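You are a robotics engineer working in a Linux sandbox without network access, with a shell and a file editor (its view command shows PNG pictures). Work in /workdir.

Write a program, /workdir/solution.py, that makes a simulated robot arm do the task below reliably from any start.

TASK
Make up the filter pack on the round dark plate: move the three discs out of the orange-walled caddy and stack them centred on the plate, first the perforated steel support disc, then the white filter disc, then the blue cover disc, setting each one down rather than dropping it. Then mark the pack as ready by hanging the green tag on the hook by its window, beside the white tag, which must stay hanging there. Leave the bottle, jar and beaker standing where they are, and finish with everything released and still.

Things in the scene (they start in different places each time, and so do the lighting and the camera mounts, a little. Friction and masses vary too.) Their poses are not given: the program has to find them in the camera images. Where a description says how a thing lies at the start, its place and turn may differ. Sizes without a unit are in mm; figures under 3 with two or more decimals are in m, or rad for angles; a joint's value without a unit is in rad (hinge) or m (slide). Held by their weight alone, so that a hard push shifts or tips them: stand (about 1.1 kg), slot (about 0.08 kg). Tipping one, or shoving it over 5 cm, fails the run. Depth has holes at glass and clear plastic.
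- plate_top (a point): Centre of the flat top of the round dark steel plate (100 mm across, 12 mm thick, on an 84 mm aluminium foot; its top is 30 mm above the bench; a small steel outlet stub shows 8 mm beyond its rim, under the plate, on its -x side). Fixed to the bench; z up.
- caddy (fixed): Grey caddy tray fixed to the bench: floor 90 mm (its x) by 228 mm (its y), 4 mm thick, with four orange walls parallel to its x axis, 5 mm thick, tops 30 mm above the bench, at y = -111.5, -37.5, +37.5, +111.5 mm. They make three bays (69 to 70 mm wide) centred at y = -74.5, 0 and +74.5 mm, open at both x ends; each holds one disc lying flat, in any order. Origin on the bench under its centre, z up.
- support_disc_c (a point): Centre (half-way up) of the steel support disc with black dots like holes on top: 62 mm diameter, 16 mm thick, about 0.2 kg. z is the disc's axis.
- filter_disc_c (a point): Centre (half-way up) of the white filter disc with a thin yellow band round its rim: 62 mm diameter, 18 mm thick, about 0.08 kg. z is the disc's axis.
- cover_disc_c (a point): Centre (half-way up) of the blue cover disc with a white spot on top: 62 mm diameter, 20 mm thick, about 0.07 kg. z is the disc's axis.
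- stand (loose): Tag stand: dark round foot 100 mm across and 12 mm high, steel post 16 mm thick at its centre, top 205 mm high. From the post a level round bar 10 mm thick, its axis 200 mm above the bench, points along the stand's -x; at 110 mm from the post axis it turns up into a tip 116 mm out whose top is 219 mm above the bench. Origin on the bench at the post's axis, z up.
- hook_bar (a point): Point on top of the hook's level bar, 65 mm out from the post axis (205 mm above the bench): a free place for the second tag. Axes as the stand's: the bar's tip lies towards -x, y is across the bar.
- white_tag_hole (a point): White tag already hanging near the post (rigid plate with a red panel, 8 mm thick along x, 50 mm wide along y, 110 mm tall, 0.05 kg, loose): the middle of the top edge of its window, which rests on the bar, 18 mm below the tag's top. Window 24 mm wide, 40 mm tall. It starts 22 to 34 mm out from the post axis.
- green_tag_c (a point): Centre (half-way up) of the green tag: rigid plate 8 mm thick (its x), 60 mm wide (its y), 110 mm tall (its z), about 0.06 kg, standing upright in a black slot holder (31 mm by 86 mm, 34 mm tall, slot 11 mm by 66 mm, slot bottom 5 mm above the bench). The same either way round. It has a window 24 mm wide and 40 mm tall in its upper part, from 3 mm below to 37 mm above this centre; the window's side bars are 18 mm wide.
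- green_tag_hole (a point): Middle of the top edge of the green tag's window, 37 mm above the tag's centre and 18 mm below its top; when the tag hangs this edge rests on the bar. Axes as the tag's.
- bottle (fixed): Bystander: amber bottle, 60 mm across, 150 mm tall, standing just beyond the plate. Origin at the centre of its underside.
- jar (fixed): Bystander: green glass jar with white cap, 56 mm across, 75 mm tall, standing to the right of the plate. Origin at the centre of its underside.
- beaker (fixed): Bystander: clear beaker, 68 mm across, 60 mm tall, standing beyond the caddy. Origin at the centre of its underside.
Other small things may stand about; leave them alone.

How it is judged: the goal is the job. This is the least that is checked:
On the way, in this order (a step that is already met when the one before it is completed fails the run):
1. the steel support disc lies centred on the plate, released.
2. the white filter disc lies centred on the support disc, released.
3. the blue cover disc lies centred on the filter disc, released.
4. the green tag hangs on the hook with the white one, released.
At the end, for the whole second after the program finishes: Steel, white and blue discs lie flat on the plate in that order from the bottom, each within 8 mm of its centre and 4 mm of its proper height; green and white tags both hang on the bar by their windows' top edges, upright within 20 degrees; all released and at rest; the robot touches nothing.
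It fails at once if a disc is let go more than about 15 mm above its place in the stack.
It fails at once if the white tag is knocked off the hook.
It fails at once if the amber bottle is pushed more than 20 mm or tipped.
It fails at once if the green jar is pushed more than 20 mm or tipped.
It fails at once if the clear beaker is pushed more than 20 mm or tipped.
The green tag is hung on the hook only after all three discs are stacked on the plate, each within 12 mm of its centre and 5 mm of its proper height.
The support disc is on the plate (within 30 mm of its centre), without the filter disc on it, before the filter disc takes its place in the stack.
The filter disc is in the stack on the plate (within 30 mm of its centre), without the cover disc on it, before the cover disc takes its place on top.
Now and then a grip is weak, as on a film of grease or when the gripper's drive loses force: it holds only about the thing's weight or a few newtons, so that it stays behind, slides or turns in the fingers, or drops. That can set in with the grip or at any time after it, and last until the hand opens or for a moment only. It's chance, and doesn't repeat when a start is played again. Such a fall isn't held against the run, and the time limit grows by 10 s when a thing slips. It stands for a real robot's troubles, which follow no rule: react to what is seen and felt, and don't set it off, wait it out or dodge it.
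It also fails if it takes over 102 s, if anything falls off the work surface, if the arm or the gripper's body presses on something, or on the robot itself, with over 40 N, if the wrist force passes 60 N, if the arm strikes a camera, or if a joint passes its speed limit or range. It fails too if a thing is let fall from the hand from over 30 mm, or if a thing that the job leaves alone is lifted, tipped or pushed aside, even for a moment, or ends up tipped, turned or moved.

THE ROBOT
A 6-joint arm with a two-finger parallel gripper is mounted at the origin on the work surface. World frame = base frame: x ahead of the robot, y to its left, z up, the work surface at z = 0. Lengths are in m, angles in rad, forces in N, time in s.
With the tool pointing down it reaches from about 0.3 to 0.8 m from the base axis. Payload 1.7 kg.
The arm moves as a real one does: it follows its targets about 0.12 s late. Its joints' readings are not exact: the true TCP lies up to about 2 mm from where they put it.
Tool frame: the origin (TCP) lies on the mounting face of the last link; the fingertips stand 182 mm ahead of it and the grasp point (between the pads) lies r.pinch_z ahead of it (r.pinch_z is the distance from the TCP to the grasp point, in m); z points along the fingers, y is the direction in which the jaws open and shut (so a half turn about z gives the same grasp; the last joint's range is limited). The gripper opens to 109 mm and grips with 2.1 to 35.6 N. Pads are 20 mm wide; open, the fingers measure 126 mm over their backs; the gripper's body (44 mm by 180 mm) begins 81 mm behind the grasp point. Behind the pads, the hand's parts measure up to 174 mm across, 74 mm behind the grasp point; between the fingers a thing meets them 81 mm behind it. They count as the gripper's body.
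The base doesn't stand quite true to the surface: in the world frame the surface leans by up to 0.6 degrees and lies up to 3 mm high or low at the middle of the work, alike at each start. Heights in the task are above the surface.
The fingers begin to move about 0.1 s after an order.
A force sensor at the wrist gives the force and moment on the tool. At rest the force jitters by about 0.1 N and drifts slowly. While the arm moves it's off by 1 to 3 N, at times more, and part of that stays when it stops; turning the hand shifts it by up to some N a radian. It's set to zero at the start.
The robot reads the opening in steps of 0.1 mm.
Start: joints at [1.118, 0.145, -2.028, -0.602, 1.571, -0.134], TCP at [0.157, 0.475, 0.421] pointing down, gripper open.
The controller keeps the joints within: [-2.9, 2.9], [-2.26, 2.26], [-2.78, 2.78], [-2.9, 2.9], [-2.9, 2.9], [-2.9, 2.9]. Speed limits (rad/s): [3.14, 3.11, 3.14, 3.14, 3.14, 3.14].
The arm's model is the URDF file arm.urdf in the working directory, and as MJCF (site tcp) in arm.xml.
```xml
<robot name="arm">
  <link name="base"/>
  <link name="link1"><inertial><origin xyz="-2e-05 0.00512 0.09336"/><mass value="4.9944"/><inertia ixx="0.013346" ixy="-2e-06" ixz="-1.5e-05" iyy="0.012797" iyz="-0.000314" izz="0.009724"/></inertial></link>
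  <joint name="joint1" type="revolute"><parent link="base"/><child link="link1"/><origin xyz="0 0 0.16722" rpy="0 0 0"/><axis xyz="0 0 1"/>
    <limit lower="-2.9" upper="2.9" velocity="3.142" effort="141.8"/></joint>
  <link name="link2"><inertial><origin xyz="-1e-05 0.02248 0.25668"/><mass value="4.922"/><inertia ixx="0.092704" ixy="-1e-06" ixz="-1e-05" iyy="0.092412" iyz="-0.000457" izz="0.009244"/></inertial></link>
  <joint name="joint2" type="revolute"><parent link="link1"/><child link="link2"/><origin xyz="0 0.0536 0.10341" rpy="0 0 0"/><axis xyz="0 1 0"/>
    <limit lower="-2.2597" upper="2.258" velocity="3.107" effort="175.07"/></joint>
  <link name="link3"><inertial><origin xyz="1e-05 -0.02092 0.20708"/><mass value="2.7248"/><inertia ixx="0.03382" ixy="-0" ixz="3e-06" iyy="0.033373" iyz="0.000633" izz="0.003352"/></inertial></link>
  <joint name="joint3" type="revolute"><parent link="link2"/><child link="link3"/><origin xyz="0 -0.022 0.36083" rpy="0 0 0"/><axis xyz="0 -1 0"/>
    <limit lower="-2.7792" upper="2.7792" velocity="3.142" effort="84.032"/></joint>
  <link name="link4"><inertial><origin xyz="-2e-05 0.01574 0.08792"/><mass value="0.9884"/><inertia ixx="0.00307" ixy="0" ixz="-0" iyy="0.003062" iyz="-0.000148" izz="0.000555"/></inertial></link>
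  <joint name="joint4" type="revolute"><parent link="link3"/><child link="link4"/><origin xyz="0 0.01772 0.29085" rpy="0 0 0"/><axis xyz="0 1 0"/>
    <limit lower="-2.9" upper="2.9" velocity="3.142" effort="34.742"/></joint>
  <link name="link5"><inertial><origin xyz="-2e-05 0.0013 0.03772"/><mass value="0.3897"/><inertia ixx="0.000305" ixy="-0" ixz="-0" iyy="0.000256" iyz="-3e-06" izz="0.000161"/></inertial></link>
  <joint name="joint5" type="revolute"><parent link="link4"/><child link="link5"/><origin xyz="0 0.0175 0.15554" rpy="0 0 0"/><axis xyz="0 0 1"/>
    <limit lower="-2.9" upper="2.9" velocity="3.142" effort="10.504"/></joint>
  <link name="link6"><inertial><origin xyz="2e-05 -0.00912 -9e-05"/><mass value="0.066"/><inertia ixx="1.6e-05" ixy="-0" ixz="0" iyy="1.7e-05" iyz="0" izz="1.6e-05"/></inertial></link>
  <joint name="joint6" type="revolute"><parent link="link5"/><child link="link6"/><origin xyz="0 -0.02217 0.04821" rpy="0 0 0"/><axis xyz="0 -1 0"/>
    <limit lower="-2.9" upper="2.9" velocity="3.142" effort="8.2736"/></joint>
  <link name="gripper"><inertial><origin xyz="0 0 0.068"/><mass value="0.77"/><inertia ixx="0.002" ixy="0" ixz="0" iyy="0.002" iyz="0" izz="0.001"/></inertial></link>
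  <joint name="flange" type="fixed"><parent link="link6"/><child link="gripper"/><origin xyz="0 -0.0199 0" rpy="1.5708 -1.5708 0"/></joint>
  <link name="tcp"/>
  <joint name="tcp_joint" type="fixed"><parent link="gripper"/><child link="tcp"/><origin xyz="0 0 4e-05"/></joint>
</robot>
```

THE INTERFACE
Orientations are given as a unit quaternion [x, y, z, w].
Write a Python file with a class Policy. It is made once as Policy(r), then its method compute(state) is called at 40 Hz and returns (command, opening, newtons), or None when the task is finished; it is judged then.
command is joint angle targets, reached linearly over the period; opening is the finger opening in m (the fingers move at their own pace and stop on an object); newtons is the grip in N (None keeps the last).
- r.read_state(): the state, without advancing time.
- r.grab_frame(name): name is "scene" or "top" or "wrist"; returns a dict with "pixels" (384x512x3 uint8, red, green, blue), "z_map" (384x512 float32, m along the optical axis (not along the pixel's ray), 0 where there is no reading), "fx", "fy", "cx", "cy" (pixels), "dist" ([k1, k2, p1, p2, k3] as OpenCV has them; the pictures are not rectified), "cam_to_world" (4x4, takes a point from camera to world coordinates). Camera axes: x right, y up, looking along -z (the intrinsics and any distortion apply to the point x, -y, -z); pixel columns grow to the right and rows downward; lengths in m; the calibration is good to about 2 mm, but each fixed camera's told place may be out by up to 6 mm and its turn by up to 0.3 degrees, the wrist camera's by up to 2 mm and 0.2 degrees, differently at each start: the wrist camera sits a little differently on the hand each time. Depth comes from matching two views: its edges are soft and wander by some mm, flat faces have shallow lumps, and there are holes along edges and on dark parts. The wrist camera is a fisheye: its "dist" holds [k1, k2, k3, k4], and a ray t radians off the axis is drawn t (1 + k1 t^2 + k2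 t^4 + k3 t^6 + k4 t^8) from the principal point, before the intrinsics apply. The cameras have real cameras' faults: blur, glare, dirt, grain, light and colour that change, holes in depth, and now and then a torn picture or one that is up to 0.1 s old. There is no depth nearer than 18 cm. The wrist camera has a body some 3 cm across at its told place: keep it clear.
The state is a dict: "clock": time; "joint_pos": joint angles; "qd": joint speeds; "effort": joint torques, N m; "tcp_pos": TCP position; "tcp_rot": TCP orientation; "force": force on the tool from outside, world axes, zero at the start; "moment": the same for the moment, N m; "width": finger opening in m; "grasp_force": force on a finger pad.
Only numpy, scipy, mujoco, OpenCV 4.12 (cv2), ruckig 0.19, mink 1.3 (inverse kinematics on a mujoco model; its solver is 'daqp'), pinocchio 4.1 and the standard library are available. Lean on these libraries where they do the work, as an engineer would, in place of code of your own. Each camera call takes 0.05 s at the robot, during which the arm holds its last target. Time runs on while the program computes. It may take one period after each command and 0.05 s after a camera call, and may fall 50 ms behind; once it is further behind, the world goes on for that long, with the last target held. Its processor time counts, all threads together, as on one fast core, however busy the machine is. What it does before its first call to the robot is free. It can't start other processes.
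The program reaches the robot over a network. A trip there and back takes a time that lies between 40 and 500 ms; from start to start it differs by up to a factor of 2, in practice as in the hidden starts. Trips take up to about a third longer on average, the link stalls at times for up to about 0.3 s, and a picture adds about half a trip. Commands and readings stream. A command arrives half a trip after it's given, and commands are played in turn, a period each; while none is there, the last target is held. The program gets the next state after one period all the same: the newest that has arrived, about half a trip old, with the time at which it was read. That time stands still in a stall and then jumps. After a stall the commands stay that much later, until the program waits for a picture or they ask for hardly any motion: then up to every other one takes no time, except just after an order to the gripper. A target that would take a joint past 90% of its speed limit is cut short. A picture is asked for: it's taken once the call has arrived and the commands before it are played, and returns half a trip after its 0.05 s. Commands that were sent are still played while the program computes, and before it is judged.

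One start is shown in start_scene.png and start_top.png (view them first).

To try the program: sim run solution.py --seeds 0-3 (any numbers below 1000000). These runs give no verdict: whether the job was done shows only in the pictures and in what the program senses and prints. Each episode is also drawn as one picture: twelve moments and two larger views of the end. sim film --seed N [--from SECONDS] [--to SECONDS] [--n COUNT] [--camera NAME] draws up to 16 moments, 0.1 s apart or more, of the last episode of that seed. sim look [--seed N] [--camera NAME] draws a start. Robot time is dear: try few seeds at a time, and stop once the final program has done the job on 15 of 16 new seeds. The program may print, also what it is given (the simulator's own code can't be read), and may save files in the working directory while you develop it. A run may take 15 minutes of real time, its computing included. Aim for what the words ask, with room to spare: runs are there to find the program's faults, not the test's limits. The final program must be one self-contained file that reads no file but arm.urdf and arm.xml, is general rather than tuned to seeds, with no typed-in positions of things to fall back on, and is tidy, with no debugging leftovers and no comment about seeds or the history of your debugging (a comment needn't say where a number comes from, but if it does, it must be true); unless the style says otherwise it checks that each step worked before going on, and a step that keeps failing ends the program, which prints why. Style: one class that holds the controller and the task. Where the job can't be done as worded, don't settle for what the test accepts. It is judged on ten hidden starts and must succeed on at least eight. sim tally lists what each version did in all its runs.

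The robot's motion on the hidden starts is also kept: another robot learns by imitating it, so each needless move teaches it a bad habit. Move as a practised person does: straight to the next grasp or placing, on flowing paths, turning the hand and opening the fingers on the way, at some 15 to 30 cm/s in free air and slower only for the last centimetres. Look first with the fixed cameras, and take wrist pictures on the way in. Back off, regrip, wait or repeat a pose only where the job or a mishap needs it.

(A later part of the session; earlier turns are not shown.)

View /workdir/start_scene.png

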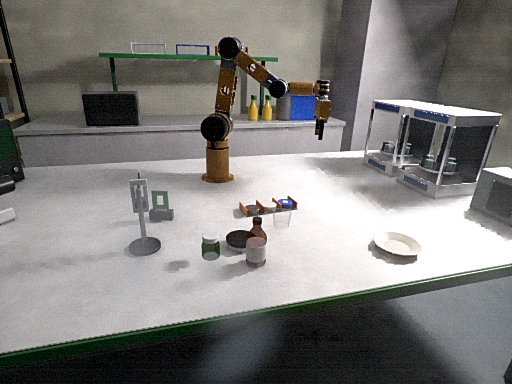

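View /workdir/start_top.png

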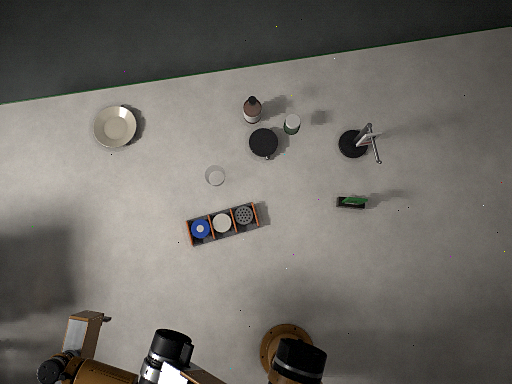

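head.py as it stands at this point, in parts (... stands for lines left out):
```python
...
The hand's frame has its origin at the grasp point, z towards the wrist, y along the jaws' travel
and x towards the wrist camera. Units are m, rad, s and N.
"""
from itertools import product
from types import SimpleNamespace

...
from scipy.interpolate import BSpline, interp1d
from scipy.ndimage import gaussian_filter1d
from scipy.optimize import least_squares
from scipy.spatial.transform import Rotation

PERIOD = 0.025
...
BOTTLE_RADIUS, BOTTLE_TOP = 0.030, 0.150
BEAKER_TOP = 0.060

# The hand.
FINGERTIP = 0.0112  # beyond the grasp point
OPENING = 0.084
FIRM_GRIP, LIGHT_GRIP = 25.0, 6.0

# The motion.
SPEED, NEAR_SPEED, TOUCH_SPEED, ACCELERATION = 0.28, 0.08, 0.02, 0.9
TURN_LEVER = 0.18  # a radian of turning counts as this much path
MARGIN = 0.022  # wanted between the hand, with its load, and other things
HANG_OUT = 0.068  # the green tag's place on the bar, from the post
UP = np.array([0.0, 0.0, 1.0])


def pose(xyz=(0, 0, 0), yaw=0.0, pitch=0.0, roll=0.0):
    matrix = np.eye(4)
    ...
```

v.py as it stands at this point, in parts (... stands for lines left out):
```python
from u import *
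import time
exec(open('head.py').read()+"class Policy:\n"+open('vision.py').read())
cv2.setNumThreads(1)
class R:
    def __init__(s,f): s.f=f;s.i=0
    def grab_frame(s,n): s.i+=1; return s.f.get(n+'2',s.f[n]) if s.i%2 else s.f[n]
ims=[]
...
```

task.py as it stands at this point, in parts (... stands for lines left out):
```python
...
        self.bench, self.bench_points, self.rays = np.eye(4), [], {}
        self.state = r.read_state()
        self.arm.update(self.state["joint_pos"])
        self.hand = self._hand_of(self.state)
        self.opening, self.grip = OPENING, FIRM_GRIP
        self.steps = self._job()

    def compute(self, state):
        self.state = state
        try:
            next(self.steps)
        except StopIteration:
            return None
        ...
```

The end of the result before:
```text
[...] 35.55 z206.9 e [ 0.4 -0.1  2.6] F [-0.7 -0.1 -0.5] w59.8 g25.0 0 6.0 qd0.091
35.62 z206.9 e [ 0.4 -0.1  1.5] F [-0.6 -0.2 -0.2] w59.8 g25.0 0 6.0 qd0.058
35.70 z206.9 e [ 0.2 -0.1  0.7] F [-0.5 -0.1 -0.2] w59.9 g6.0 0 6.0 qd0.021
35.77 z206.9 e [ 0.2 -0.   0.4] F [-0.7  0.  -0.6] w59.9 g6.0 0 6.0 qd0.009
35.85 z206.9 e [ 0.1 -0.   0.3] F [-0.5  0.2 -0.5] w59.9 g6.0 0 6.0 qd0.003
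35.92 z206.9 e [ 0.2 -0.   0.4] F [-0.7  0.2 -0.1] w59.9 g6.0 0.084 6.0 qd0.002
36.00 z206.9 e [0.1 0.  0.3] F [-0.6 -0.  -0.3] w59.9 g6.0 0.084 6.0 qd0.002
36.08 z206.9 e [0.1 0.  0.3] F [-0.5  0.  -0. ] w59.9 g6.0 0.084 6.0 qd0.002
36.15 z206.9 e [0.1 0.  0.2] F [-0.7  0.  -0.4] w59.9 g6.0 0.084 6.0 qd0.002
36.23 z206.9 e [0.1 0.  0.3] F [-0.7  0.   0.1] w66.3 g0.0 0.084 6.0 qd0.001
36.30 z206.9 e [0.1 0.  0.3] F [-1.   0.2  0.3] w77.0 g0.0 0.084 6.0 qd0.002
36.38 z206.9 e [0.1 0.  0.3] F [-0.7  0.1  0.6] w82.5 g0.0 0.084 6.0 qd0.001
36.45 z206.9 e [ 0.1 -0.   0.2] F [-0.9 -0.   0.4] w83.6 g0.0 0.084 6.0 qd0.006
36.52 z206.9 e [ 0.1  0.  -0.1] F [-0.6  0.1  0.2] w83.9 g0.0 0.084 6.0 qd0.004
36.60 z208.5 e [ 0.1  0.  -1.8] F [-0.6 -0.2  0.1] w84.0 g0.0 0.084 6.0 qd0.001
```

```bash
cd /workdir; python - <<'E'
def sub(f,*prs):
    s=open(f).read()
    for a,b in zip(prs[::2],prs[1::2]):
        assert s.count(a)==1,(f,a,s.count(a)); s=s.replace(a,b)
    open(f,'w').write(s)
import inspect
open('ed.py','w').write('''def sub(f,*prs):
    s=open(f).read()
    for a,b in zip(prs[::2],prs[1::2]):
        assert s.count(a)==1,(f,a,s.count(a)); s=s.replace(a,b)
    open(f,'w').write(s)
''')
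sub('head.py',"SPEED, NEAR_SPEED, TOUCH_SPEED, ACCELERATION = 0.28, 0.08, 0.02, 0.9\n","SPEED, NEAR_SPEED, TOUCH_SPEED = 0.28, 0.08, 0.025\nACCELERATION, BRAKING = 0.9, 0.5\n",
"HANG_OUT = 0.068  # the green tag's place on the bar, from the post\nUP = np.array([0.0, 0.0, 1.0])\n",
"""HOVER = 0.055  # how far short of a grasp the wrist picture is taken
HANG_OUT = 0.068  # the green tag's place on the bar, from the post
CENTRED = 0.005  # a disc further than this from the plate's centre is set down anew
TRIES = 4

UP = np.array([0.0, 0.0, 1.0])
""","from scipy.spatial.transform","from scipy.spatial import cKDTree\nfrom scipy.spatial.transform",
"OPENING = 0.084\n","OPENING, CLOSING = 0.084, 0.040\nHOLDING = (0.056, 0.066)  # openings that mean a disc or the tag is between the pads\n",
"from itertools","from collections import deque\nfrom itertools",
"def wrap(","def tilt_of(matrix):\n    return np.arccos(np.clip(matrix[2, 2], -1, 1))\n\n\ndef wrap(")
sub('motion.py',"""        gain = 2 * ACCELERATION * way
""","""        gain, loss = 2 * ACCELERATION * way, 2 * BRAKING * way
""","(squared + gain)[::-1])[::-1] - gain","(squared + loss)[::-1])[::-1] - loss",
"""        return np.min(gaps, axis=0)
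""","""        stretch = np.linalg.norm(centre - SHOULDER, axis=1)
        gaps += [stretch - 0.14, 0.655 - stretch, apart(centre, SHOULDER) - 0.12]
        return np.min(gaps, axis=0)
""")
sub('head.py',"# The hand.\n","# The robot.\nSHOULDER = np.array([0.0, 0.0, 0.2706])\n")
s=open('motion.py').read();a=s.index("    def _clearest");b=s.index("    def _route")
s=s[:a]+'''    def _room(self, hands, load=None):
        """Clearance at each of some hand poses; negative where the wrist cannot take the pose."""
        rows = np.array([np.r_[hand[:3, 3], self._angles(hand)] for hand in hands])
        twist = abs(rows[:, 3] - np.arctan2(rows[:, 1], rows[:, 0]))
        usable = (twist < 2.5) & np.array([tilt_of(hand) < 1.0 for hand in hands])
        return np.where(usable, self._clearance(rows, self._obstacles(), load), -1)

    @staticmethod
    def _first_with(room, enough=0.015):
        """Index of the first option with enough room, or else of the one with most."""
        return int(np.argmax(np.minimum(room, enough)))

'''+s[b:]
open('motion.py','w').write(s)
sub('vision.py','''            points = ring(radius, top)
            points[points[:, :2] @ eye[:2] > radius ** 2, 2] = bottom
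            return points, np.cross([0, 0, 1], ring(1.0))
''','''            lower = ring(radius, bottom)
            points = np.vstack([ring(radius, top), lower[lower[:, :2] @ eye[:2] > radius ** 2]])
            return points, np.cross(UP, points) / radius
''',"returns points on the\n    # silhouette with the direction of the edge at each.","returns points on the\n    # edges seen from there, with the direction of the edge at each.",
"def _fit(self, view, image, outline, guess, reach):","def _fit(self, view, image, outline, guess, reach, hidden=None):",
"""x, y and z.
        \"\"\"""","""x, y and z; hidden
        tells which points something other than the hand covers.
        \"\"\"""",
"""            nudged = [""","""            covered = self._behind_hand(view, apply(placed, points))
            if hidden:
                covered |= hidden(apply(placed, points))
            if covered.mean() < 0.85:
                points, along = points[~covered], along[~covered]
            nudged = [""",
"    def _fit(self","""    def _sight_lines(self, view, points, level):
        \"\"\"Where the lines of sight to some points cross a level of the hand's frame, in that frame.\"\"\"
        to_hand = np.linalg.inv(self.hand)
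        eye, points = apply(to_hand, view.pose[:3, 3]), apply(to_hand, points)
        return eye + (points - eye) * (level - eye[2]) / np.minimum(points[:, 2:] - eye[2], -1e-3)

    def _behind_hand(self, view, points):
        covered = np.zeros(len(points), bool)
        if view.fisheye:
            covered |= self._sight_lines(view, points, 0.081)[:, 0] < 0.024
            for level in np.arange(-FINGERTIP, 0.08, 0.015):
                x, y, _ = abs(self._sight_lines(view, points, level)).T
                covered |= (x < 0.012) & (abs(y - self.state["width"] / 2 - 0.006) < 0.008)
        return covered

    def _fit(self""",
"def _fit_plate(self, view, guess):","def _fit_plate(self, view, guess, hidden=None):",
"outline, guess, (0.012, 0.012, 0, 0, 0, 0))","outline, guess, (0.012, 0.012, 0, 0, 0, 0), hidden)",
"        return np.unique(np.round(columns[columns[:, 2] > 0.01], 2), axis=0)\n","""        columns = columns[columns[:, 2] > 0.01]
        return columns[np.unique(np.round(columns, 2), axis=0, return_index=True)[1]]
""")
s=open('task.py').read();s=s[:s.index("    def _job")]
s=s.replace("class Policy:\n",'class Policy:\n    """The controller and the task. The task is a generator that yields once per control period."""\n\n')
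s=s.replace("self.hand = self._hand_of(self.state)\n","self.hand = self.home = self._hand_of(self.state)\n        self.forces = deque([self.state[\"force\"]], maxlen=30)\n        self.handling = None\n        self.measured = set()  # what the wrist camera has measured so far\n")
s=s.replace("        self.state = state\n","        self.state = state\n        self.forces.append(state[\"force\"])\n")
s+='''    # ------------------------------------------------------------------ the job

    def _job(self):
        yield from self._retry(self._survey)
        for name in DISCS:
            yield from self._stack(name)
        yield from self._hang_tag()
        print("Done: the discs are stacked and the green tag hangs on the hook.")

    def _retry(self, measure):
        """Take a measurement once the arm is still, repeating it if a picture is not good enough."""
        yield from self._wait(0.8, self._arrived)
        for _ in range(TRIES):
            try:
                return measure()
            except LookupError as error:
                reason = error
            yield
        raise RuntimeError(reason)

    # ------------------------------------------------------------------ gripping and setting down

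    def _lost(self):
        return self.state["width"] < HOLDING[0]

    def _push(self):
        """The force on the hand, over what it has been lately."""
        return self.forces[-1] - np.median(self.forces, axis=0)

    def _approach(self, goal):
        """A short last stretch that ends along the hand's axis."""
        length = np.linalg.norm(goal[:3, 3] - self.hand[:3, 3])
        return self._curve(goal, apply(goal, np.outer((0.75, 0.4), length * UP)), enter=0.3 * length)

    def _hover_over(self, grasp):
        self.opening = OPENING
        low = self._room([self.hand], (np.eye(4), (0.01, 0.04, FINGERTIP)))[0] < MARGIN or self.hand[2, 3] < 0.04
        yield from self._follow(self._route(grasp @ pose(HOVER * UP), 0.02 * low * UP, 0.01 * grasp[:3, 2]))

    def _take(self, curve):
        """Go along the curve and grip at its end; return whether something of the right size is held."""
        yield from self._follow(curve, slow_length=0.012, until=lambda: self._push()[2] > 10)
        if self._push()[2] > 10:
            yield from self._follow(self._curve(raised(self._hand_of(self.state), 0.001)))
        return (yield from self._close())

    def _close(self):
        self.opening, self.grip = CLOSING, FIRM_GRIP
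        yield from self._wait(1.0, lambda: self._lost() or (
            self.state["grasp_force"] > 1.0 and self.state["width"] < HOLDING[1]))
        return HOLDING[0] < self.state["width"] < HOLDING[1]

    def _release(self):
        self.opening = OPENING
        if not (yield from self._wait(2.0, lambda: self.state["width"] > HOLDING[1])):
            raise RuntimeError("the fingers do not open")

    def _lower(self, curve, speed=SPEED, abort=None):
        """Follow a curve that ends just below a support, on until the support is felt.

        Return False if `abort` (by default: the load is lost) comes true first.
        """
        abort = abort or self._lost
        end = pose(curve[-1, :3], *curve[-1, 3:])
        touched = False

        def short():
            return np.linalg.norm(self._hand_of(self.state)[:3, 3] - end[:3, 3])

        def over():
            nonlocal touched
            touched = touched or (short() < 0.035 and self._push()[2] > (2.0 if short() < 0.006 else 4.5))
            return touched or abort()

        if (yield from self._follow(curve, speed, 0.006, TOUCH_SPEED, over)):
            for _ in range(3):
                yield from self._wait(0.6, lambda: over() or self._arrived())
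                if over():
                    break
                yield from self._follow(self._curve(raised(self.hand, -0.002)), TOUCH_SPEED, until=over)
        elif not touched:
            return False
        if touched and short() > 0.006 and not self._lost():
            # The load has slid or turned: ease the grip, so that the support pushes it back in place.
            self.grip = LIGHT_GRIP
            limit = np.min(self.forces, axis=0)[2] + 18
            yield from self._follow(self._curve(end), TOUCH_SPEED, until=lambda: self.forces[-1][2] > limit)
            yield from self._wait(0.4, self._arrived)
            if short() > 0.014:
                raise RuntimeError("something is in the way of setting the load down")
        return touched or not abort()

    # ------------------------------------------------------------------ the discs

    def _seat(self, name):
        """The disc's proper pose in the stack."""
        below = list(DISCS.values())[:list(DISCS).index(name)]
        return raised(self.plate, sum(below) + DISCS[name] / 2)

    def _seated(self, name):
        disc, seat = self.discs[name], self._seat(name)
        return apart(disc[:, 3], seat[:, 3]) < CENTRED and abs(disc[2, 3] - seat[2, 3]) < 0.005 and tilt_of(disc) < 0.1

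    def _stack(self, name):
        for _ in range(TRIES):
            self.handling = name
            if (yield from self._pick_disc(name)) and (yield from self._place_disc(name)):
                return
            print(f"The {name} disc is not where it should be; looking for it.")
            yield from self._release()
            self.discs[name], view = yield from self._search(lambda view: self._spot_disc(view, name))
            if self._seated(name):
                return
            yield from self._mend_stack(name, view)
        raise RuntimeError(f"the {name} disc could not be stacked")

    def _mend_stack(self, fallen, view):
        """Centre the top of the stack again if the fallen disc has knocked it aside."""
        index = list(DISCS).index(fallen)
        if index and 2 * DISC_RADIUS < apart(self.discs[fallen][:, 3], self.plate[:, 3]) < 0.15:
            name = list(DISCS)[index - 1]
            disc, found = self._fit_disc(view, name, self.discs[name], 0.018)
            if found > 0.6 and apart(disc[:, 3], self.plate[:, 3]) > CENTRED:
                self.discs[name] = disc
                yield from self._stack(name)

    def _disc_grasp(self, name):
        """A grasp across the disc with the fingertips just above its underside."""
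        disc = self.discs[name]
        depth = pose((0, 0, 0.004 + FINGERTIP - DISCS[name] / 2))
        if tilt_of(disc) < 0.1:
            in_caddy = self._within(disc[:3, 3], self.caddy, (0.06, 0.115, 0.03))
            yaw = yaw_of(self.caddy) + np.pi / 2 if in_caddy else yaw_of(self.hand)
            grasps = [pose(disc[:3, 3], yaw + turn) @ depth for turn in TURNS]
        else:
            downhill, tilt = np.arctan2(disc[1, 2], disc[0, 2]), tilt_of(disc)
            grasps = [pose(disc[:3, 3], downhill, tilt - lean) @ pose(yaw=side + turn) @ depth
                      for lean in (0, tilt / 2) for turn in TURNS[:7]
                      for side in sorted((0, np.pi), key=lambda s: abs(wrap(downhill + s - yaw_of(self.hand))))]
        room = self._room(grasps)
        if room.max() <= 0:
            raise RuntimeError(f"there is no room to grasp the {name} disc")
        return grasps[self._first_with(room)]

    def _pick_disc(self, name):
        if "caddy" in self.measured:
            grasp = self._disc_grasp(name)
            far = apart(grasp[:, 3], self.hand[:, 3]) > 0.06
            curve = self._route(grasp, 0.018 * far * UP, 0.03 * grasp[:3, 2], 0.015 * far)
        else:
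            yield from self._hover_over(self._disc_grasp(name))
            yield from self._retry(self._measure_caddy)
            curve = self._approach(self._disc_grasp(name))
        return (yield from self._take(curve))

    def _place_disc(self, name):
        """Carry the held disc to the stack; return whether it is then seen to lie there."""
        held = np.linalg.inv(self.hand) @ self.discs[name]
        held = pose(held[:3, 3] * (1, 0, 1), pitch=np.arctan2(held[0, 2], held[2, 2]))
        load = (held, (0.9 * DISC_RADIUS, 0.9 * DISC_RADIUS, DISCS[name] / 2))

        def placing(yaw):
            return raised(self._seat(name), -PRESS) @ pose(yaw=yaw) @ np.linalg.inv(held)

        yaws = yaw_of(self.hand) + TURNS
        yaw = yaws[self._first_with(self._room([placing(yaw) for yaw in yaws]))]
        if "plate" in self.measured:
            curve = self._route(placing(yaw), 0.03 * UP, 0.02 * UP, 0.02, load)
        else:
            curve = self._route(raised(placing(yaw), 0.03), 0.03 * UP, 0.01 * UP, 0.02, load)
            if not (yield from self._follow(curve, until=self._lost)):
                return False
            yield from self._wait(0.8, self._arrived)
            if self._lost():
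                return False
            yield from self._retry(self._measure_plate)
            curve = self._approach(placing(yaw))
        if not (yield from self._lower(curve)):
            return False
        yield from self._release()
        self.discs[name], found = self._fit_disc(self._look("wrist"), name, self._seat(name), 0.012)
        return found > 0.45 and self._seated(name)

    # ------------------------------------------------------------------ the tag

    def _hang_tag(self):
        self.handling = "tag"
        for _ in range(TRIES):
            if (yield from self._pick_tag()) and (yield from self._thread_tag()):
                return
            print("The green tag is not where it should be; looking for it.")
            yield from self._release()
            self.tag, _ = yield from self._search(self._spot_tag)
            self.measured.add("tag")
            if self._hanging():
                yield from self._wait(1.5)
                return
        raise RuntimeError("the green tag could not be hung")

    def _hanging(self):
        x, y, z = apply(np.linalg.inv(self.stand) @ self.tag, WINDOW_TOP * UP)
        return (-BAR_LENGTH < x < 0 and abs(y) < WINDOW_HALF_WIDTH
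                and abs(z - BAR_AXIS - BAR_RADIUS) < 0.008 and tilt_of(self.tag) < 0.25)

    def _tag_grasp(self):
        """A grasp across the tag's width from which it can be hung, and the room it has.

        The hand leans back where the hook overhangs the tag, and where the tag has fallen over.
        """
        if tilt_of(self.tag) < 1.2:
            holds = [pose((0, 0, z), pitch=lean) for z, lean in (
                (0.036, 0), (0.043, 0), (0.043, -0.2), (0.036, -0.8), (0.036, -MOST_LEAN))]
        else:
            holds = [pose((-0.012, 0, 0.03), pitch=-MOST_LEAN)]
        grasps = [self.tag @ pose(yaw=side) @ hold for side in (0, np.pi) for hold in holds]
        room = np.min([self._room(grasps), self._room([raised(grasp, 0.033) for grasp in grasps]),
                       self._room([grasp @ pose(HOVER * UP) for grasp in grasps])], axis=0)
        best = self._first_with(room, 0.012)
        return grasps[best], room[best]

    def _pick_tag(self):
        if "tag" not in self.measured:
            yield from self._hover_over(self._tag_grasp()[0])
            yield from self._retry(self._measure_standing_tag)
            return (yield from self._take(self._approach(self._tag_grasp()[0])))
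        if tilt_of(self.tag) > 0.6 and (self._tag_grasp()[1] < 0.008 or abs(self.tag[2, 1]) > 0.3):
            if not (yield from self._turn_tag()):
                return False
        return (yield from self._take_tag(self._tag_grasp()[0]))

    def _take_tag(self, grasp):
        """Go to a grasp and grip; for a tag flat on the bench, feel for the bench first."""
        flat = self.tag[2, 3] < 2 * TAG_HALF[0]
        curve = self._route(raised(grasp, -0.002 * flat), 0.02 * (self.hand[2, 3] < 0.04) * UP,
                            0.025 * UP if flat else 0.04 * grasp[:3, 2])
        if not flat:
            return (yield from self._take(curve))
        yield from self._lower(curve, abort=lambda: False)
        yield from self._follow(self._curve(
            raised(self.hand, self._hand_of(self.state)[2, 3] + 0.0008 - self.hand[2, 3])))
        return (yield from self._close())

    def _turn_tag(self):
        """Lay a fallen tag on a free patch with its top away from the robot, where the hand can lean."""
        face_up = self.tag @ pose(yaw=np.pi * (self.tag[2, 0] > 0))
        holds = [pose((-0.008, 0, z), pitch=-np.pi / 2) @ pose(yaw=side) @ pose(pitch=lean)
                 for lean in (0, -0.4) for z in (0, 0.02, -0.02, 0.04, -0.04) for side in (0, np.pi)]
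        room = np.minimum(*(self._room([face_up @ hold @ pose(back * UP) for hold in holds]) for back in (0, HOVER)))
        if room.max() <= 0.001:
            raise RuntimeError("there is no room to grasp the fallen tag")
        hold = holds[self._first_with(room, 0.008)]
        load = (np.linalg.inv(hold), TAG_HALF)
        leaning = pose((-0.012, 0, 0.03), pitch=-MOST_LEAN)
        for radius in (0, 0.04, 0.08, 0.13, 0.18):
            spots = [pose((x, y, TAG_HALF[0] - PRESS), np.arctan2(y, x) + turn) @ pose(pitch=np.pi / 2)
                     for x, y, _ in self.tag[:3, 3] + ring(radius, 0, 10) for turn in (-0.8, 0, 0.8)]
            spots.sort(key=lambda spot: abs(self._angles(spot @ hold)[0] - self._angles(face_up @ hold)[0]))
            room = np.minimum(self._room([spot @ hold for spot in spots], load),
                              self._room([spot @ leaning for spot in spots]))
            if room.max() >= MARGIN:
                break
        else:
            raise RuntimeError("there is no free patch on which to turn the fallen tag")
        spot = spots[self._first_with(room, MARGIN)]
        if not ((yield from self._take_tag(face_up @ hold))
                and (yield from self._lower(self._route(spot @ hold, 0.012 * UP, 0.012 * UP, 0.02, load)))):
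            return False
        yield from self._release()
        self.tag, _ = yield from self._search(self._spot_tag)
        return True

    def _thread_tag(self):
        """Pass the held tag's window over the hook's tip; return whether it is then seen to hang."""
        held = np.linalg.inv(self.hand) @ self.tag
        held[1, 3] = 0
        window = (WINDOW_TOP + WINDOW_BOTTOM) / 2
        passing = (TIP_TOP + BAR_AXIS - BAR_RADIUS) / 2 + 0.001
        resting = BAR_AXIS + BAR_RADIUS - (WINDOW_TOP - window)

        def window_at(out, height, slant=0.0):
            return self.stand @ pose((-out, 0, height), pitch=slant) @ pose(-window * UP) @ np.linalg.inv(held)

        # With something tall in front of the tip, start closer and with the tag's foot swung under the bar.
        starts = ((0.148, 0), (0.138, 0), (0.137, -0.2), (0.135, -0.35))
        room = self._room([window_at(out, passing, slant) for out, slant in starts], (held, TAG_HALF))
        out, slant = starts[self._first_with(room, 0.012)]
        curve = self._route(window_at(out, passing, slant), 0.034 * UP, load=(held, TAG_HALF))
        for _ in range(TRIES):
            yield from self._follow(curve, until=self._lost)
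            yield from self._wait(0.8, self._arrived)
            held = yield from self._retry(lambda: self._measure_hook(held))
            if self._lost():
                return False
            start = window_at(out, passing, slant)
            error = np.linalg.inv(self.hand) @ start
            if np.linalg.norm(error[:3, 3]) > 0.012 or tilt_of(error) > 0.12:
                yield from self._follow(self._curve(start), NEAR_SPEED)
            level = self.forces[-1] @ self.stand[:3, 0]

            def snagged():
                return all(level - force @ self.stand[:3, 0] > 2.0 for force in list(self.forces)[-3:])

            via = [window_at(*place)[:3, 3] for place in (
                (out - 0.004, passing, slant), (TIP_OUT + 0.008, passing, slant), (BAR_LENGTH - 0.012, passing, slant / 2),
                (HANG_OUT, passing), (HANG_OUT, resting + 0.006))]
            curve = self._curve(window_at(HANG_OUT, resting - PRESS), via, 0.015, 0.02)
            if (yield from self._lower(curve, NEAR_SPEED, lambda: self._lost() or snagged())):
                break
            if self._lost():
                return False
            print("The tag has caught on the hook; backing off.")
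            curve = self._curve(start)
        else:
            raise RuntimeError("the tag's window does not pass over the hook")
        self.tag = self.hand @ held
        yield from self._release()
        yield from self._follow(self._curve(self.hand @ pose(HOVER * UP)))
        yield from self._wait(0.8, self._arrived)
        self.tag, match = self._fit_tag(self._look("wrist"), self.tag, (0.008, 0.006, 0.003, 0.1, 0.1, 0))
        return match > 0.6 and self._hanging()

    # ------------------------------------------------------------------ measuring from the wrist

    def _shift_layout(self, offset):
        """Take the top camera's error, as the wrist camera has shown it, out of the whole layout."""
        shift = pose(offset * (1, 1, 0))
        self.caddy, self.plate, self.stand, self.slot, self.tag = (
            shift @ thing for thing in (self.caddy, self.plate, self.stand, self.slot, self.tag))
        self.discs = {name: shift @ disc for name, disc in self.discs.items()}
        self.clutter = apply(shift, self.clutter)

    def _measure_caddy(self):
        view, centre = self._look("wrist"), self.caddy[:3, 3]
        rims = np.vstack([ring(DISC_RADIUS, DISCS[name] / 2) + disc[:3, 3] - centre for name, disc in self.discs.items()])
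        along = np.tile(np.cross(UP, ring(1.0)), (len(DISCS), 1))
        fitted, found = self._fit(view, view.rgb, lambda eye: (rims, along), pose(centre), (0.02, 0.02, 0, 0, 0, 0))
        if found < 0.5:
            raise LookupError("the wrist camera does not show the discs in the caddy")
        self._shift_layout(fitted[:3, 3] - centre)
        self.measured.add("caddy")

    def _measure_plate(self):
        view = self._look("wrist")
        plate, found = self._fit_plate(view, self.plate, lambda points: np.minimum(
            *(apart(self._sight_lines(view, points, level), (0, 0)) for level in (0, -0.015))) < DISC_RADIUS + 0.003)
        if found < 0.4:
            raise LookupError("the wrist camera does not show the plate")
        self.plate = plate
        self.measured.add("plate")

    def _measure_standing_tag(self):
        tag, match = self._fit_tag(self._look("wrist"), self.tag, (0.012, 0.012, 0, 0, 0, 0.2))
        if match < 0.6:
            raise LookupError("the wrist camera does not show the tag in its holder")
        self.tag, self.slot = tag, raised(tag, -tag[2, 3])
        self.measured.add("tag")

    def _measure_hook(self, held):
        """Measure the hook and, in the same picture, the tag; return the tag's pose in the hand."""
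        if self._lost():
            return held
        view = self._look("wrist")
        stand, found = self._fit(view, np.sqrt(view.rgb), self._stand_outline, self.stand, (0.01, 0.01, 0, 0, 0, 0.08))
        if found < 0.45:
            raise LookupError("the wrist camera does not show the hook")
        reach = (0.005, 0, 0.008, 0, 0.15, 0)
        tag, match = self._fit_tag(view, self.hand @ held, reach)
        if match < 0.8:
            slipped = (self.hand @ pose(pitch=turn) @ held @ pose(-slide * UP)
                       for slide in (0, 0.015) for turn in (0, -0.3, 0.3))
            tag, match = max((self._fit_tag(view, guess, reach) for guess in slipped), key=lambda fit: fit[1])
        tag, match = self._fit_tag(view, tag, (0.002, 0.003, 0.002, 0.03, 0.03, 0))
        if match < 0.6:
            raise LookupError("the wrist camera does not show the tag in the hand")
        self.stand = stand
        return np.linalg.inv(self.hand) @ tag

    def _fit_disc(self, view, name, guess, reach):
        return self._fit(view, view.rgb, self._disc_outline(name), guess, (reach, reach, 0, 0, 0, 0))

    def _fit_tag(self, view, guess, reach):
        """Fit the tag; return its pose and how well edges and colour bear it out, from 0 to 1."""
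        def in_holder(points):
            return self._within(points, self.slot, (0.0155, 0.043, SLOT_TOP + 0.002))

        green = cv2.transform(view.rgb, np.array([[-1.0, 2, -1]]))
        tag, found = self._fit(view, np.dstack([green, 0.5 * view.rgb]), self._tag_outline, guess, reach, in_holder)
        bars = apply(tag, np.vstack([lattice([0], [-0.022, 0.022], np.linspace(-0.01, 0.047, 7)),
                                     lattice([0], [-0.01, 0, 0.01], [-0.01, 0.047])]))
        tint = self._sample(self._tint(view, 1), self._project(view, bars)[None])
        return tag, (found + np.mean(tint > 0.08)) / 2

    # ------------------------------------------------------------------ finding what has slipped

    def _search(self, spot):
        """Look for the thing being handled, from ever further off; return its pose and the close view."""
        height = max(self.hand[2, 3] + 0.04, 0.11)
        yield from self._follow(self._curve(self.hand @ pose((height - self.hand[2, 3]) * UP)))
        over = pose((*self.hand[:2, 3], max(height, 0.26)), yaw_of(self.hand))
        for camera, place in (("wrist", None), ("wrist", None), ("wrist", over), ("top", None), ("top", self.home)):
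            if place is not None:
                yield from self._follow(self._route(place))
            yield from self._wait(0.8, self._arrived)
            view = self._look(camera)
            thing = spot(view)
            if thing is not None and (camera == "top" or apart(thing[:, 3], view.pose[:, 3]) > 0.12):
                above = [pose((*thing[:2, 3], thing[2, 3] + rise), yaw_of(self.hand)) for rise in (0.1, 0.16, 0.25)]
                yield from self._follow(self._route(above[self._first_with(self._room(above), MARGIN)]))
                yield from self._wait(0.8, self._arrived)
                view = self._look("wrist")
                thing = spot(view)
            if thing is not None:
                return thing, view
        raise RuntimeError(f"the {self.handling} piece is nowhere in sight")

    @staticmethod
    def _main_face(points, eye):
        """The points on the largest flat face among them, and its normal towards the eye."""
        corners = np.random.default_rng(0).choice(points, (80, 3))
        normals = unit(np.cross(corners[:, 1] - corners[:, 0], corners[:, 2] - corners[:, 0]))
        close = abs(np.einsum("ijk,ik->ij", points - corners[:, :1], normals)) < 0.002
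        face = points[close[np.argmax(close.sum(axis=1) * (np.linalg.norm(normals, axis=1) > 0.5))]]
        normal = np.linalg.eigh(np.cov(face.T))[1][:, 0]
        return face, normal * np.sign(normal @ (eye - face[0]))

    def _spot_disc(self, view, name):
        """The pose of a disc among the raised points that no known thing explains, or None."""
        mask = (view.height > 0.009) & (view.height < 0.11) & self._within(view.points, pose((0.5, 0, 0)), (0.36, 0.65, 1))
        points = view.points[mask]
        local = apply(np.linalg.inv(self.caddy), points)
        known = ((abs(local[:, 1:2] - WALLS_Y).min(axis=1) < 0.007) & (abs(local[:, 0]) < WALL_HALF_LENGTH + 0.008)
                 & (local[:, 2] < WALL_TOP + 0.005))
        rounds = [(self.plate, PLATE_RADIUS + 0.003, 0), (self.stand, FOOT_RADIUS, FOOT_TOP)]
        rounds += [(disc, DISC_RADIUS, DISCS[other] / 2) for other, disc in self.discs.items() if other != name]
        for thing, radius, top in rounds:
            known |= (apart(points, thing[:, 3]) < radius + 0.005) & (points[:, 2] < thing[2, 3] + top + 0.006)
        others = np.vstack([self.clutter, self._slot_points(), self._tag_points()])
        known |= cKDTree(others).query(points, distance_upper_bound=0.02)[0] < 0.016
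        mask[mask] = ~known
        best = (0.45, None)
        for blob in self._blobs(cv2.morphologyEx(mask.astype(np.uint8), cv2.MORPH_OPEN, np.ones((3, 3), np.uint8)) > 0):
            face, normal = self._main_face(view.points[blob], view.pose[:3, 3])
            spread = np.sqrt(abs(np.linalg.eigvalsh(np.cov(face.T))))
            if spread[1] < 0.008 or not 0.012 < spread[2] < 0.021:
                continue
            tilt = np.arccos(normal[2])
            top = pose(face.mean(axis=0), np.arctan2(normal[1], normal[0]), tilt * (tilt > 0.12))
            disc, found = self._fit_disc(view, name, top @ pose(-DISCS[name] / 2 * UP), 0.008)
            best = max(best, (found, disc), key=lambda fit: fit[0])
        return best[1]

    def _spot_tag(self, view):
        """The tag's pose, in its holder, on the hook or fallen; None if it is not in sight."""
        green = (self._tint(view, 1) > 0.12) & self._within(view.points, pose((0.5, 0, 0.115)), (0.36, 0.7, 0.12))
        fits = [(None, 0.62)]
        for blob in self._blobs(green, gap=5)[:2]:
            points = view.points[blob]
            centre = np.median(points, axis=0)
            if centre[2] > 0.13:
                out = apply(np.linalg.inv(self.stand), centre)[0]
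                guess = self.stand @ pose((out, 0, BAR_AXIS + BAR_RADIUS - WINDOW_TOP))
                fits.append(self._fit_tag(view, guess, (0.008, 0.008, 0, 0.1, 0, 0.3)))
            elif centre[2] > 0.06 and apart(centre, self.slot[:, 3]) < 0.03:
                guess = raised(self.slot, SLOT_BOTTOM + TAG_HALF[2])
                fits.append(self._fit_tag(view, guess, (0.015, 0.015, 0, 0, 0.08, 0.2)))
            else:
                face, normal = self._main_face(points, view.pose[:3, 3])
                if normal[2] > 0.99 and centre[2] < 0.012:
                    face, normal = self._on_level(view, 2 * TAG_HALF[0])[blob], UP
                plane = pose(face.mean(axis=0), np.arctan2(normal[1], normal[0]), np.arccos(normal[2]))
                (x, y), sizes, angle = cv2.minAreaRect(apply(np.linalg.inv(plane), face)[:, :2].astype(np.float32))
                lengthways = np.radians(angle) + np.pi / 2 * (sizes[1] > sizes[0])
                for end in (0, np.pi):
                    guess = plane @ pose((x, y, -TAG_HALF[0]), lengthways + end) @ pose(pitch=np.pi / 2)
                    fits.append(self._fit_tag(view, guess, (0, 0.008, 0.02, 0.15, 0, 0)))
        return max(fits, key=lambda fit: fit[1])[0]

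'''
open('task.py','w').write(s)
sub('head.py',"TRIES = 4\n","PRESS = 0.0012  # how far past the expected touch a setting-down move aims\nMOST_LEAN = 0.9  # of the hand against the tag's long axis\nTRIES = 4\n","UP = np.array([0.0, 0.0, 1.0])\n","UP = np.array([0.0, 0.0, 1.0])\nTURNS = np.array(sorted(0.1 * np.arange(-31, 32), key=abs))  # turns to try, least first\n")
sub('motion.py','''    def _wrist_look(self):
        yield from self._wait(0.8, self._arrived)
        return self._look("wrist")

''','')
sub('show.py',"nm[8:13]","nm[8:14]")
E
OPENBLAS_NUM_THREADS=1 python v.py | cut -c1-60; bash go.sh 2-5; python show.py 2 3 4 5
```

View /workdir/pics/a.png

```text
seed 2: ran (33.89 s, 0.07 s of it while the program computed)
  peaks (forces smoothed over 0.04 s; joint_speed as a share of its limit): {'wrist_N': 11.78, 'joint_speed': 0.44}
    The steel disc is not where it should be; looking for it.
    Done: the discs are stacked and the green tag hangs on the hook.
seed 3: ran (37.73 s, 0.17 s of it while the program computed)
  peaks (forces smoothed over 0.04 s; joint_speed as a share of its limit): {'wrist_N': 8.61, 'joint_speed': 0.46}
    The blue disc is not where it should be; looking for it.
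    Done: the discs are stacked and the green tag hangs on the hook.
seed 4: ran (29.5 s, 0.11 s of it while the program computed)
  peaks (forces smoothed over 0.04 s; joint_speed as a share of its limit): {'wrist_N': 9.01, 'joint_speed': 0.47}
    Done: the discs are stacked and the green tag hangs on the hook.
seed 5: ran (32.23 s, 0.23 s of it while the program computed)
  peaks (forces smoothed over 0.04 s; joint_speed as a share of its limit): {'wrist_N': 6.8, 'joint_speed': 0.28}
    The blue disc is not where it should be; looking for it.
    Done: the discs are stacked and the green tag hangs on the hook.
seed 2 drawn, picture: /workdir/pics/film_33_2.png
seed 3 drawn, picture: /workdir/pics/film_33_3.png
seed 4 drawn, picture: /workdir/pics/film_33_4.png
seed 5 drawn, picture: /workdir/pics/film_33_5.png
4 run
seed 2
2 3.2 measur 0.71 [-7.1 -0.8  0. ] [0. 0. 0.] [490.4 232.3   0. ]
3 7.0 round_ 0.92 [-0.1 -0.8  0. ] [0. 0. 0.] [485.  -32.8  30. ]
4 8.4 round_ 0.44 [0.9 0.  0. ] [0. 0. 0.] [485.9 -32.8  38. ]
5 9.7 round_ 0.73 [-2.4 -0.2  0. ] [ 0.  0. -0.] [486.6 -32.8  37.9]
6 15.9 round_ 0.80 [ 1.2 -0.8  0. ] [0. 0. 0.] [486.2 -33.7  55. ]
7 21.7 round_ 0.58 [ 3.6 -3.2  0. ] [0. 0. 0.] [488.6 -36.1  74. ]
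8 24.4 tag_ou 0.70 [ 0.1 -0.4  0. ] [ 0.  0. -1.] [ 423.1 -294.    60. ]
9 27.8 stand_ 0.72 [ 0.8 -0.3  0. ] [ 0.   0.  -0.1] [ 677.5 -133.2    0. ]
9 27.8 tag_ou 0.66 [-4.7 -0.  -9.3] [ 0.  -0.5  0. ] [ 525.  -116.3  181.6]
9 27.8 tag_ou 0.75 [ 1.2 -1.6  2.6] [ 0.1  0.5 -0. ] [ 526.  -118.1  184.3]
10 32.3 tag_ou 0.81 [1.4 0.7 1.2] [ 0.1 -0.6  0. ] [ 611.3 -125.2  162. ]
seed 3
2 2.9 measur 0.92 [0.5 7.3 0. ] [0. 0. 0.] [406.2 289.3   0. ]
3 6.3 round_ 0.92 [ 0.3 -1.9  0. ] [0. 0. 0.] [538.7  28.2  30. ]
4 7.5 round_ 0.72 [ 0.7 -1.4  0. ] [0. 0. 0.] [539.4  26.7  38. ]
5 14.2 round_ 0.68 [-0.2  0.9  0. ] [0. 0. 0.] [538.5  29.   55. ]
6 20.5 round_ 0.54 [1.7 5.4 0. ] [0. 0. 0.] [540.4  33.6  74. ]
7 21.5 round_ 0.55 [0.6 2.2 0. ] [0. 0. 0.] [540.4  32.9  74.3]
8 25.8 round_ 0.69 [ 2.4 -4.   0. ] [0. 0. 0.] [541.1  24.2  74. ]
9 29.1 tag_ou 0.60 [ 2.7 -0.   0. ] [0.  0.  0.1] [ 451. -379.   60.]
10 32.4 stand_ 0.73 [ 2.6 -3.3  0. ] [0.  0.  0.8] [ 726.7 -165.2    0. ]
10 32.4 tag_ou 0.83 [-4.3 -0.  -6. ] [-0.  -0.7 -0. ] [ 575.  -196.6  185.1]
10 32.4 tag_ou 0.92 [ 1.3 -1.1  2.6] [ 0.   0.4 -0. ] [ 576.5 -197.4  187.7]
11 36.2 tag_ou 0.90 [1.8 0.3 0.4] [ 0.3 -0.5  0. ] [ 662.3 -180.6  163.2]
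seed 4
2 3.0 measur 0.81 [3.4 2.7 0. ] [0. 0. 0.] [481.2 229.5   0. ]
3 6.6 round_ 0.95 [ 2.1 -0.4  0. ] [0. 0. 0.] [502.5 -11.4  30. ]
4 7.8 round_ 0.61 [ 1.5 -1.8  0. ] [0. 0. 0.] [504.  -13.2  38. ]
5 12.5 round_ 0.80 [3.  0.1 0. ] [0. 0. 0.] [505.5 -11.3  55. ]
6 18.5 round_ 0.53 [ 3.  -0.3  0. ] [0. 0. 0.] [505.5 -11.8  74. ]
7 21.1 tag_ou 0.72 [6.4 2.2 0. ] [ 0.   0.  -2.1] [ 401.7 -281.9   60. ]
8 23.8 stand_ 0.60 [ 4. -2.  0.] [0.  0.  0.1] [ 584.3 -221.9    0. ]
8 23.8 tag_ou 0.85 [-3.7 -0.  -6.3] [-0.  -0.3  0. ] [ 428.7 -218.4  184.6]
8 23.8 tag_ou 0.90 [ 0.7 -0.9  1.5] [-0.5  0.3  0. ] [ 429.4 -219.3  186.2]
9 28.0 tag_ou 0.85 [1.7 0.1 0.5] [ 1.2 -0.5  0. ] [ 518.  -221.3  161.3]
seed 5
2 3.1 measur 0.72 [2.3 3.4 0. ] [0. 0. 0.] [563.  292.4   0. ]
3 6.5 round_ 0.84 [ 1.3 -1.   0. ] [0. 0. 0.] [610.5  50.3  30. ]
4 7.8 round_ 0.74 [4.  2.5 0. ] [0. 0. 0.] [614.4  52.8  38. ]
5 13.0 round_ 0.63 [3.2 0.1 0. ] [0. 0. 0.] [613.7  50.4  55. ]
6 18.8 round_ 0.61 [ 5.8 -0.5  0. ] [0. 0. 0.] [616.3  49.8  74. ]
7 19.8 round_ 0.65 [ 0.8 -0.1  0. ] [ 0.  0. -0.] [615.1  49.9  74. ]
8 23.1 tag_ou 0.76 [ 5.4 -4.5  0. ] [ 0.   0.  -0.7] [ 396.4 -344.    60. ]
9 26.0 stand_ 0.78 [ 5.1 -4.6  0. ] [ 0.   0.  -0.1] [ 574.  -193.1    0. ]
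9 26.0 tag_ou 0.58 [ -6.5  -0.  -14.8] [ 0.  -1.6  0. ] [ 414.8 -204.8  176.1]
9 26.0 tag_ou 0.58 [ -6.5  -0.  -14.8] [ 0.  -1.6  0. ] [ 414.8 -204.8  176.1]
9 26.0 tag_ou 0.43 [-19.7   0.  -26.6] [-0.  -5.1  0. ] [ 420.9 -204.1  161.2]
9 26.0 tag_ou 0.62 [ 5.2 -0.   6. ] [-0.  -7.9  0. ] [ 417.3 -204.5  196.7]
9 26.0 tag_ou 0.58 [-6.5  0.  -0.1] [ 0.  -1.6  0. ] [ 414.8 -204.8  175.8]
9 26.0 tag_ou 0.49 [-27.4   0.  -21.3] [ -0.  -10.1   0. ] [ 416.4 -204.6  149.7]
9 26.0 tag_ou 0.62 [ 5.2  0.  20.8] [-0. -8.  0.] [ 417.2 -204.5  196.4]
9 26.0 tag_ou 0.82 [ 3.4 -1.5  5.7] [-0.6  0.6  0. ] [ 418.2 -206.   181.9]
10 30.7 tag_ou 0.87 [1.4 0.2 1.9] [ 0.7  0.1 -0. ] [ 507.7 -199.5  162.7]
Traceback (most recent call last):
  File "/workdir/v.py", line 16, in <module>
    try:p._survey()
        ~~~~~~~~~^^
  File "<string>", line 301, in _survey
  File "<string>", line 376, in _find_plate
  File "<string>", line 383, in _fit_plate
TypeError: fit() takes 6 positional arguments but 7 were given
```

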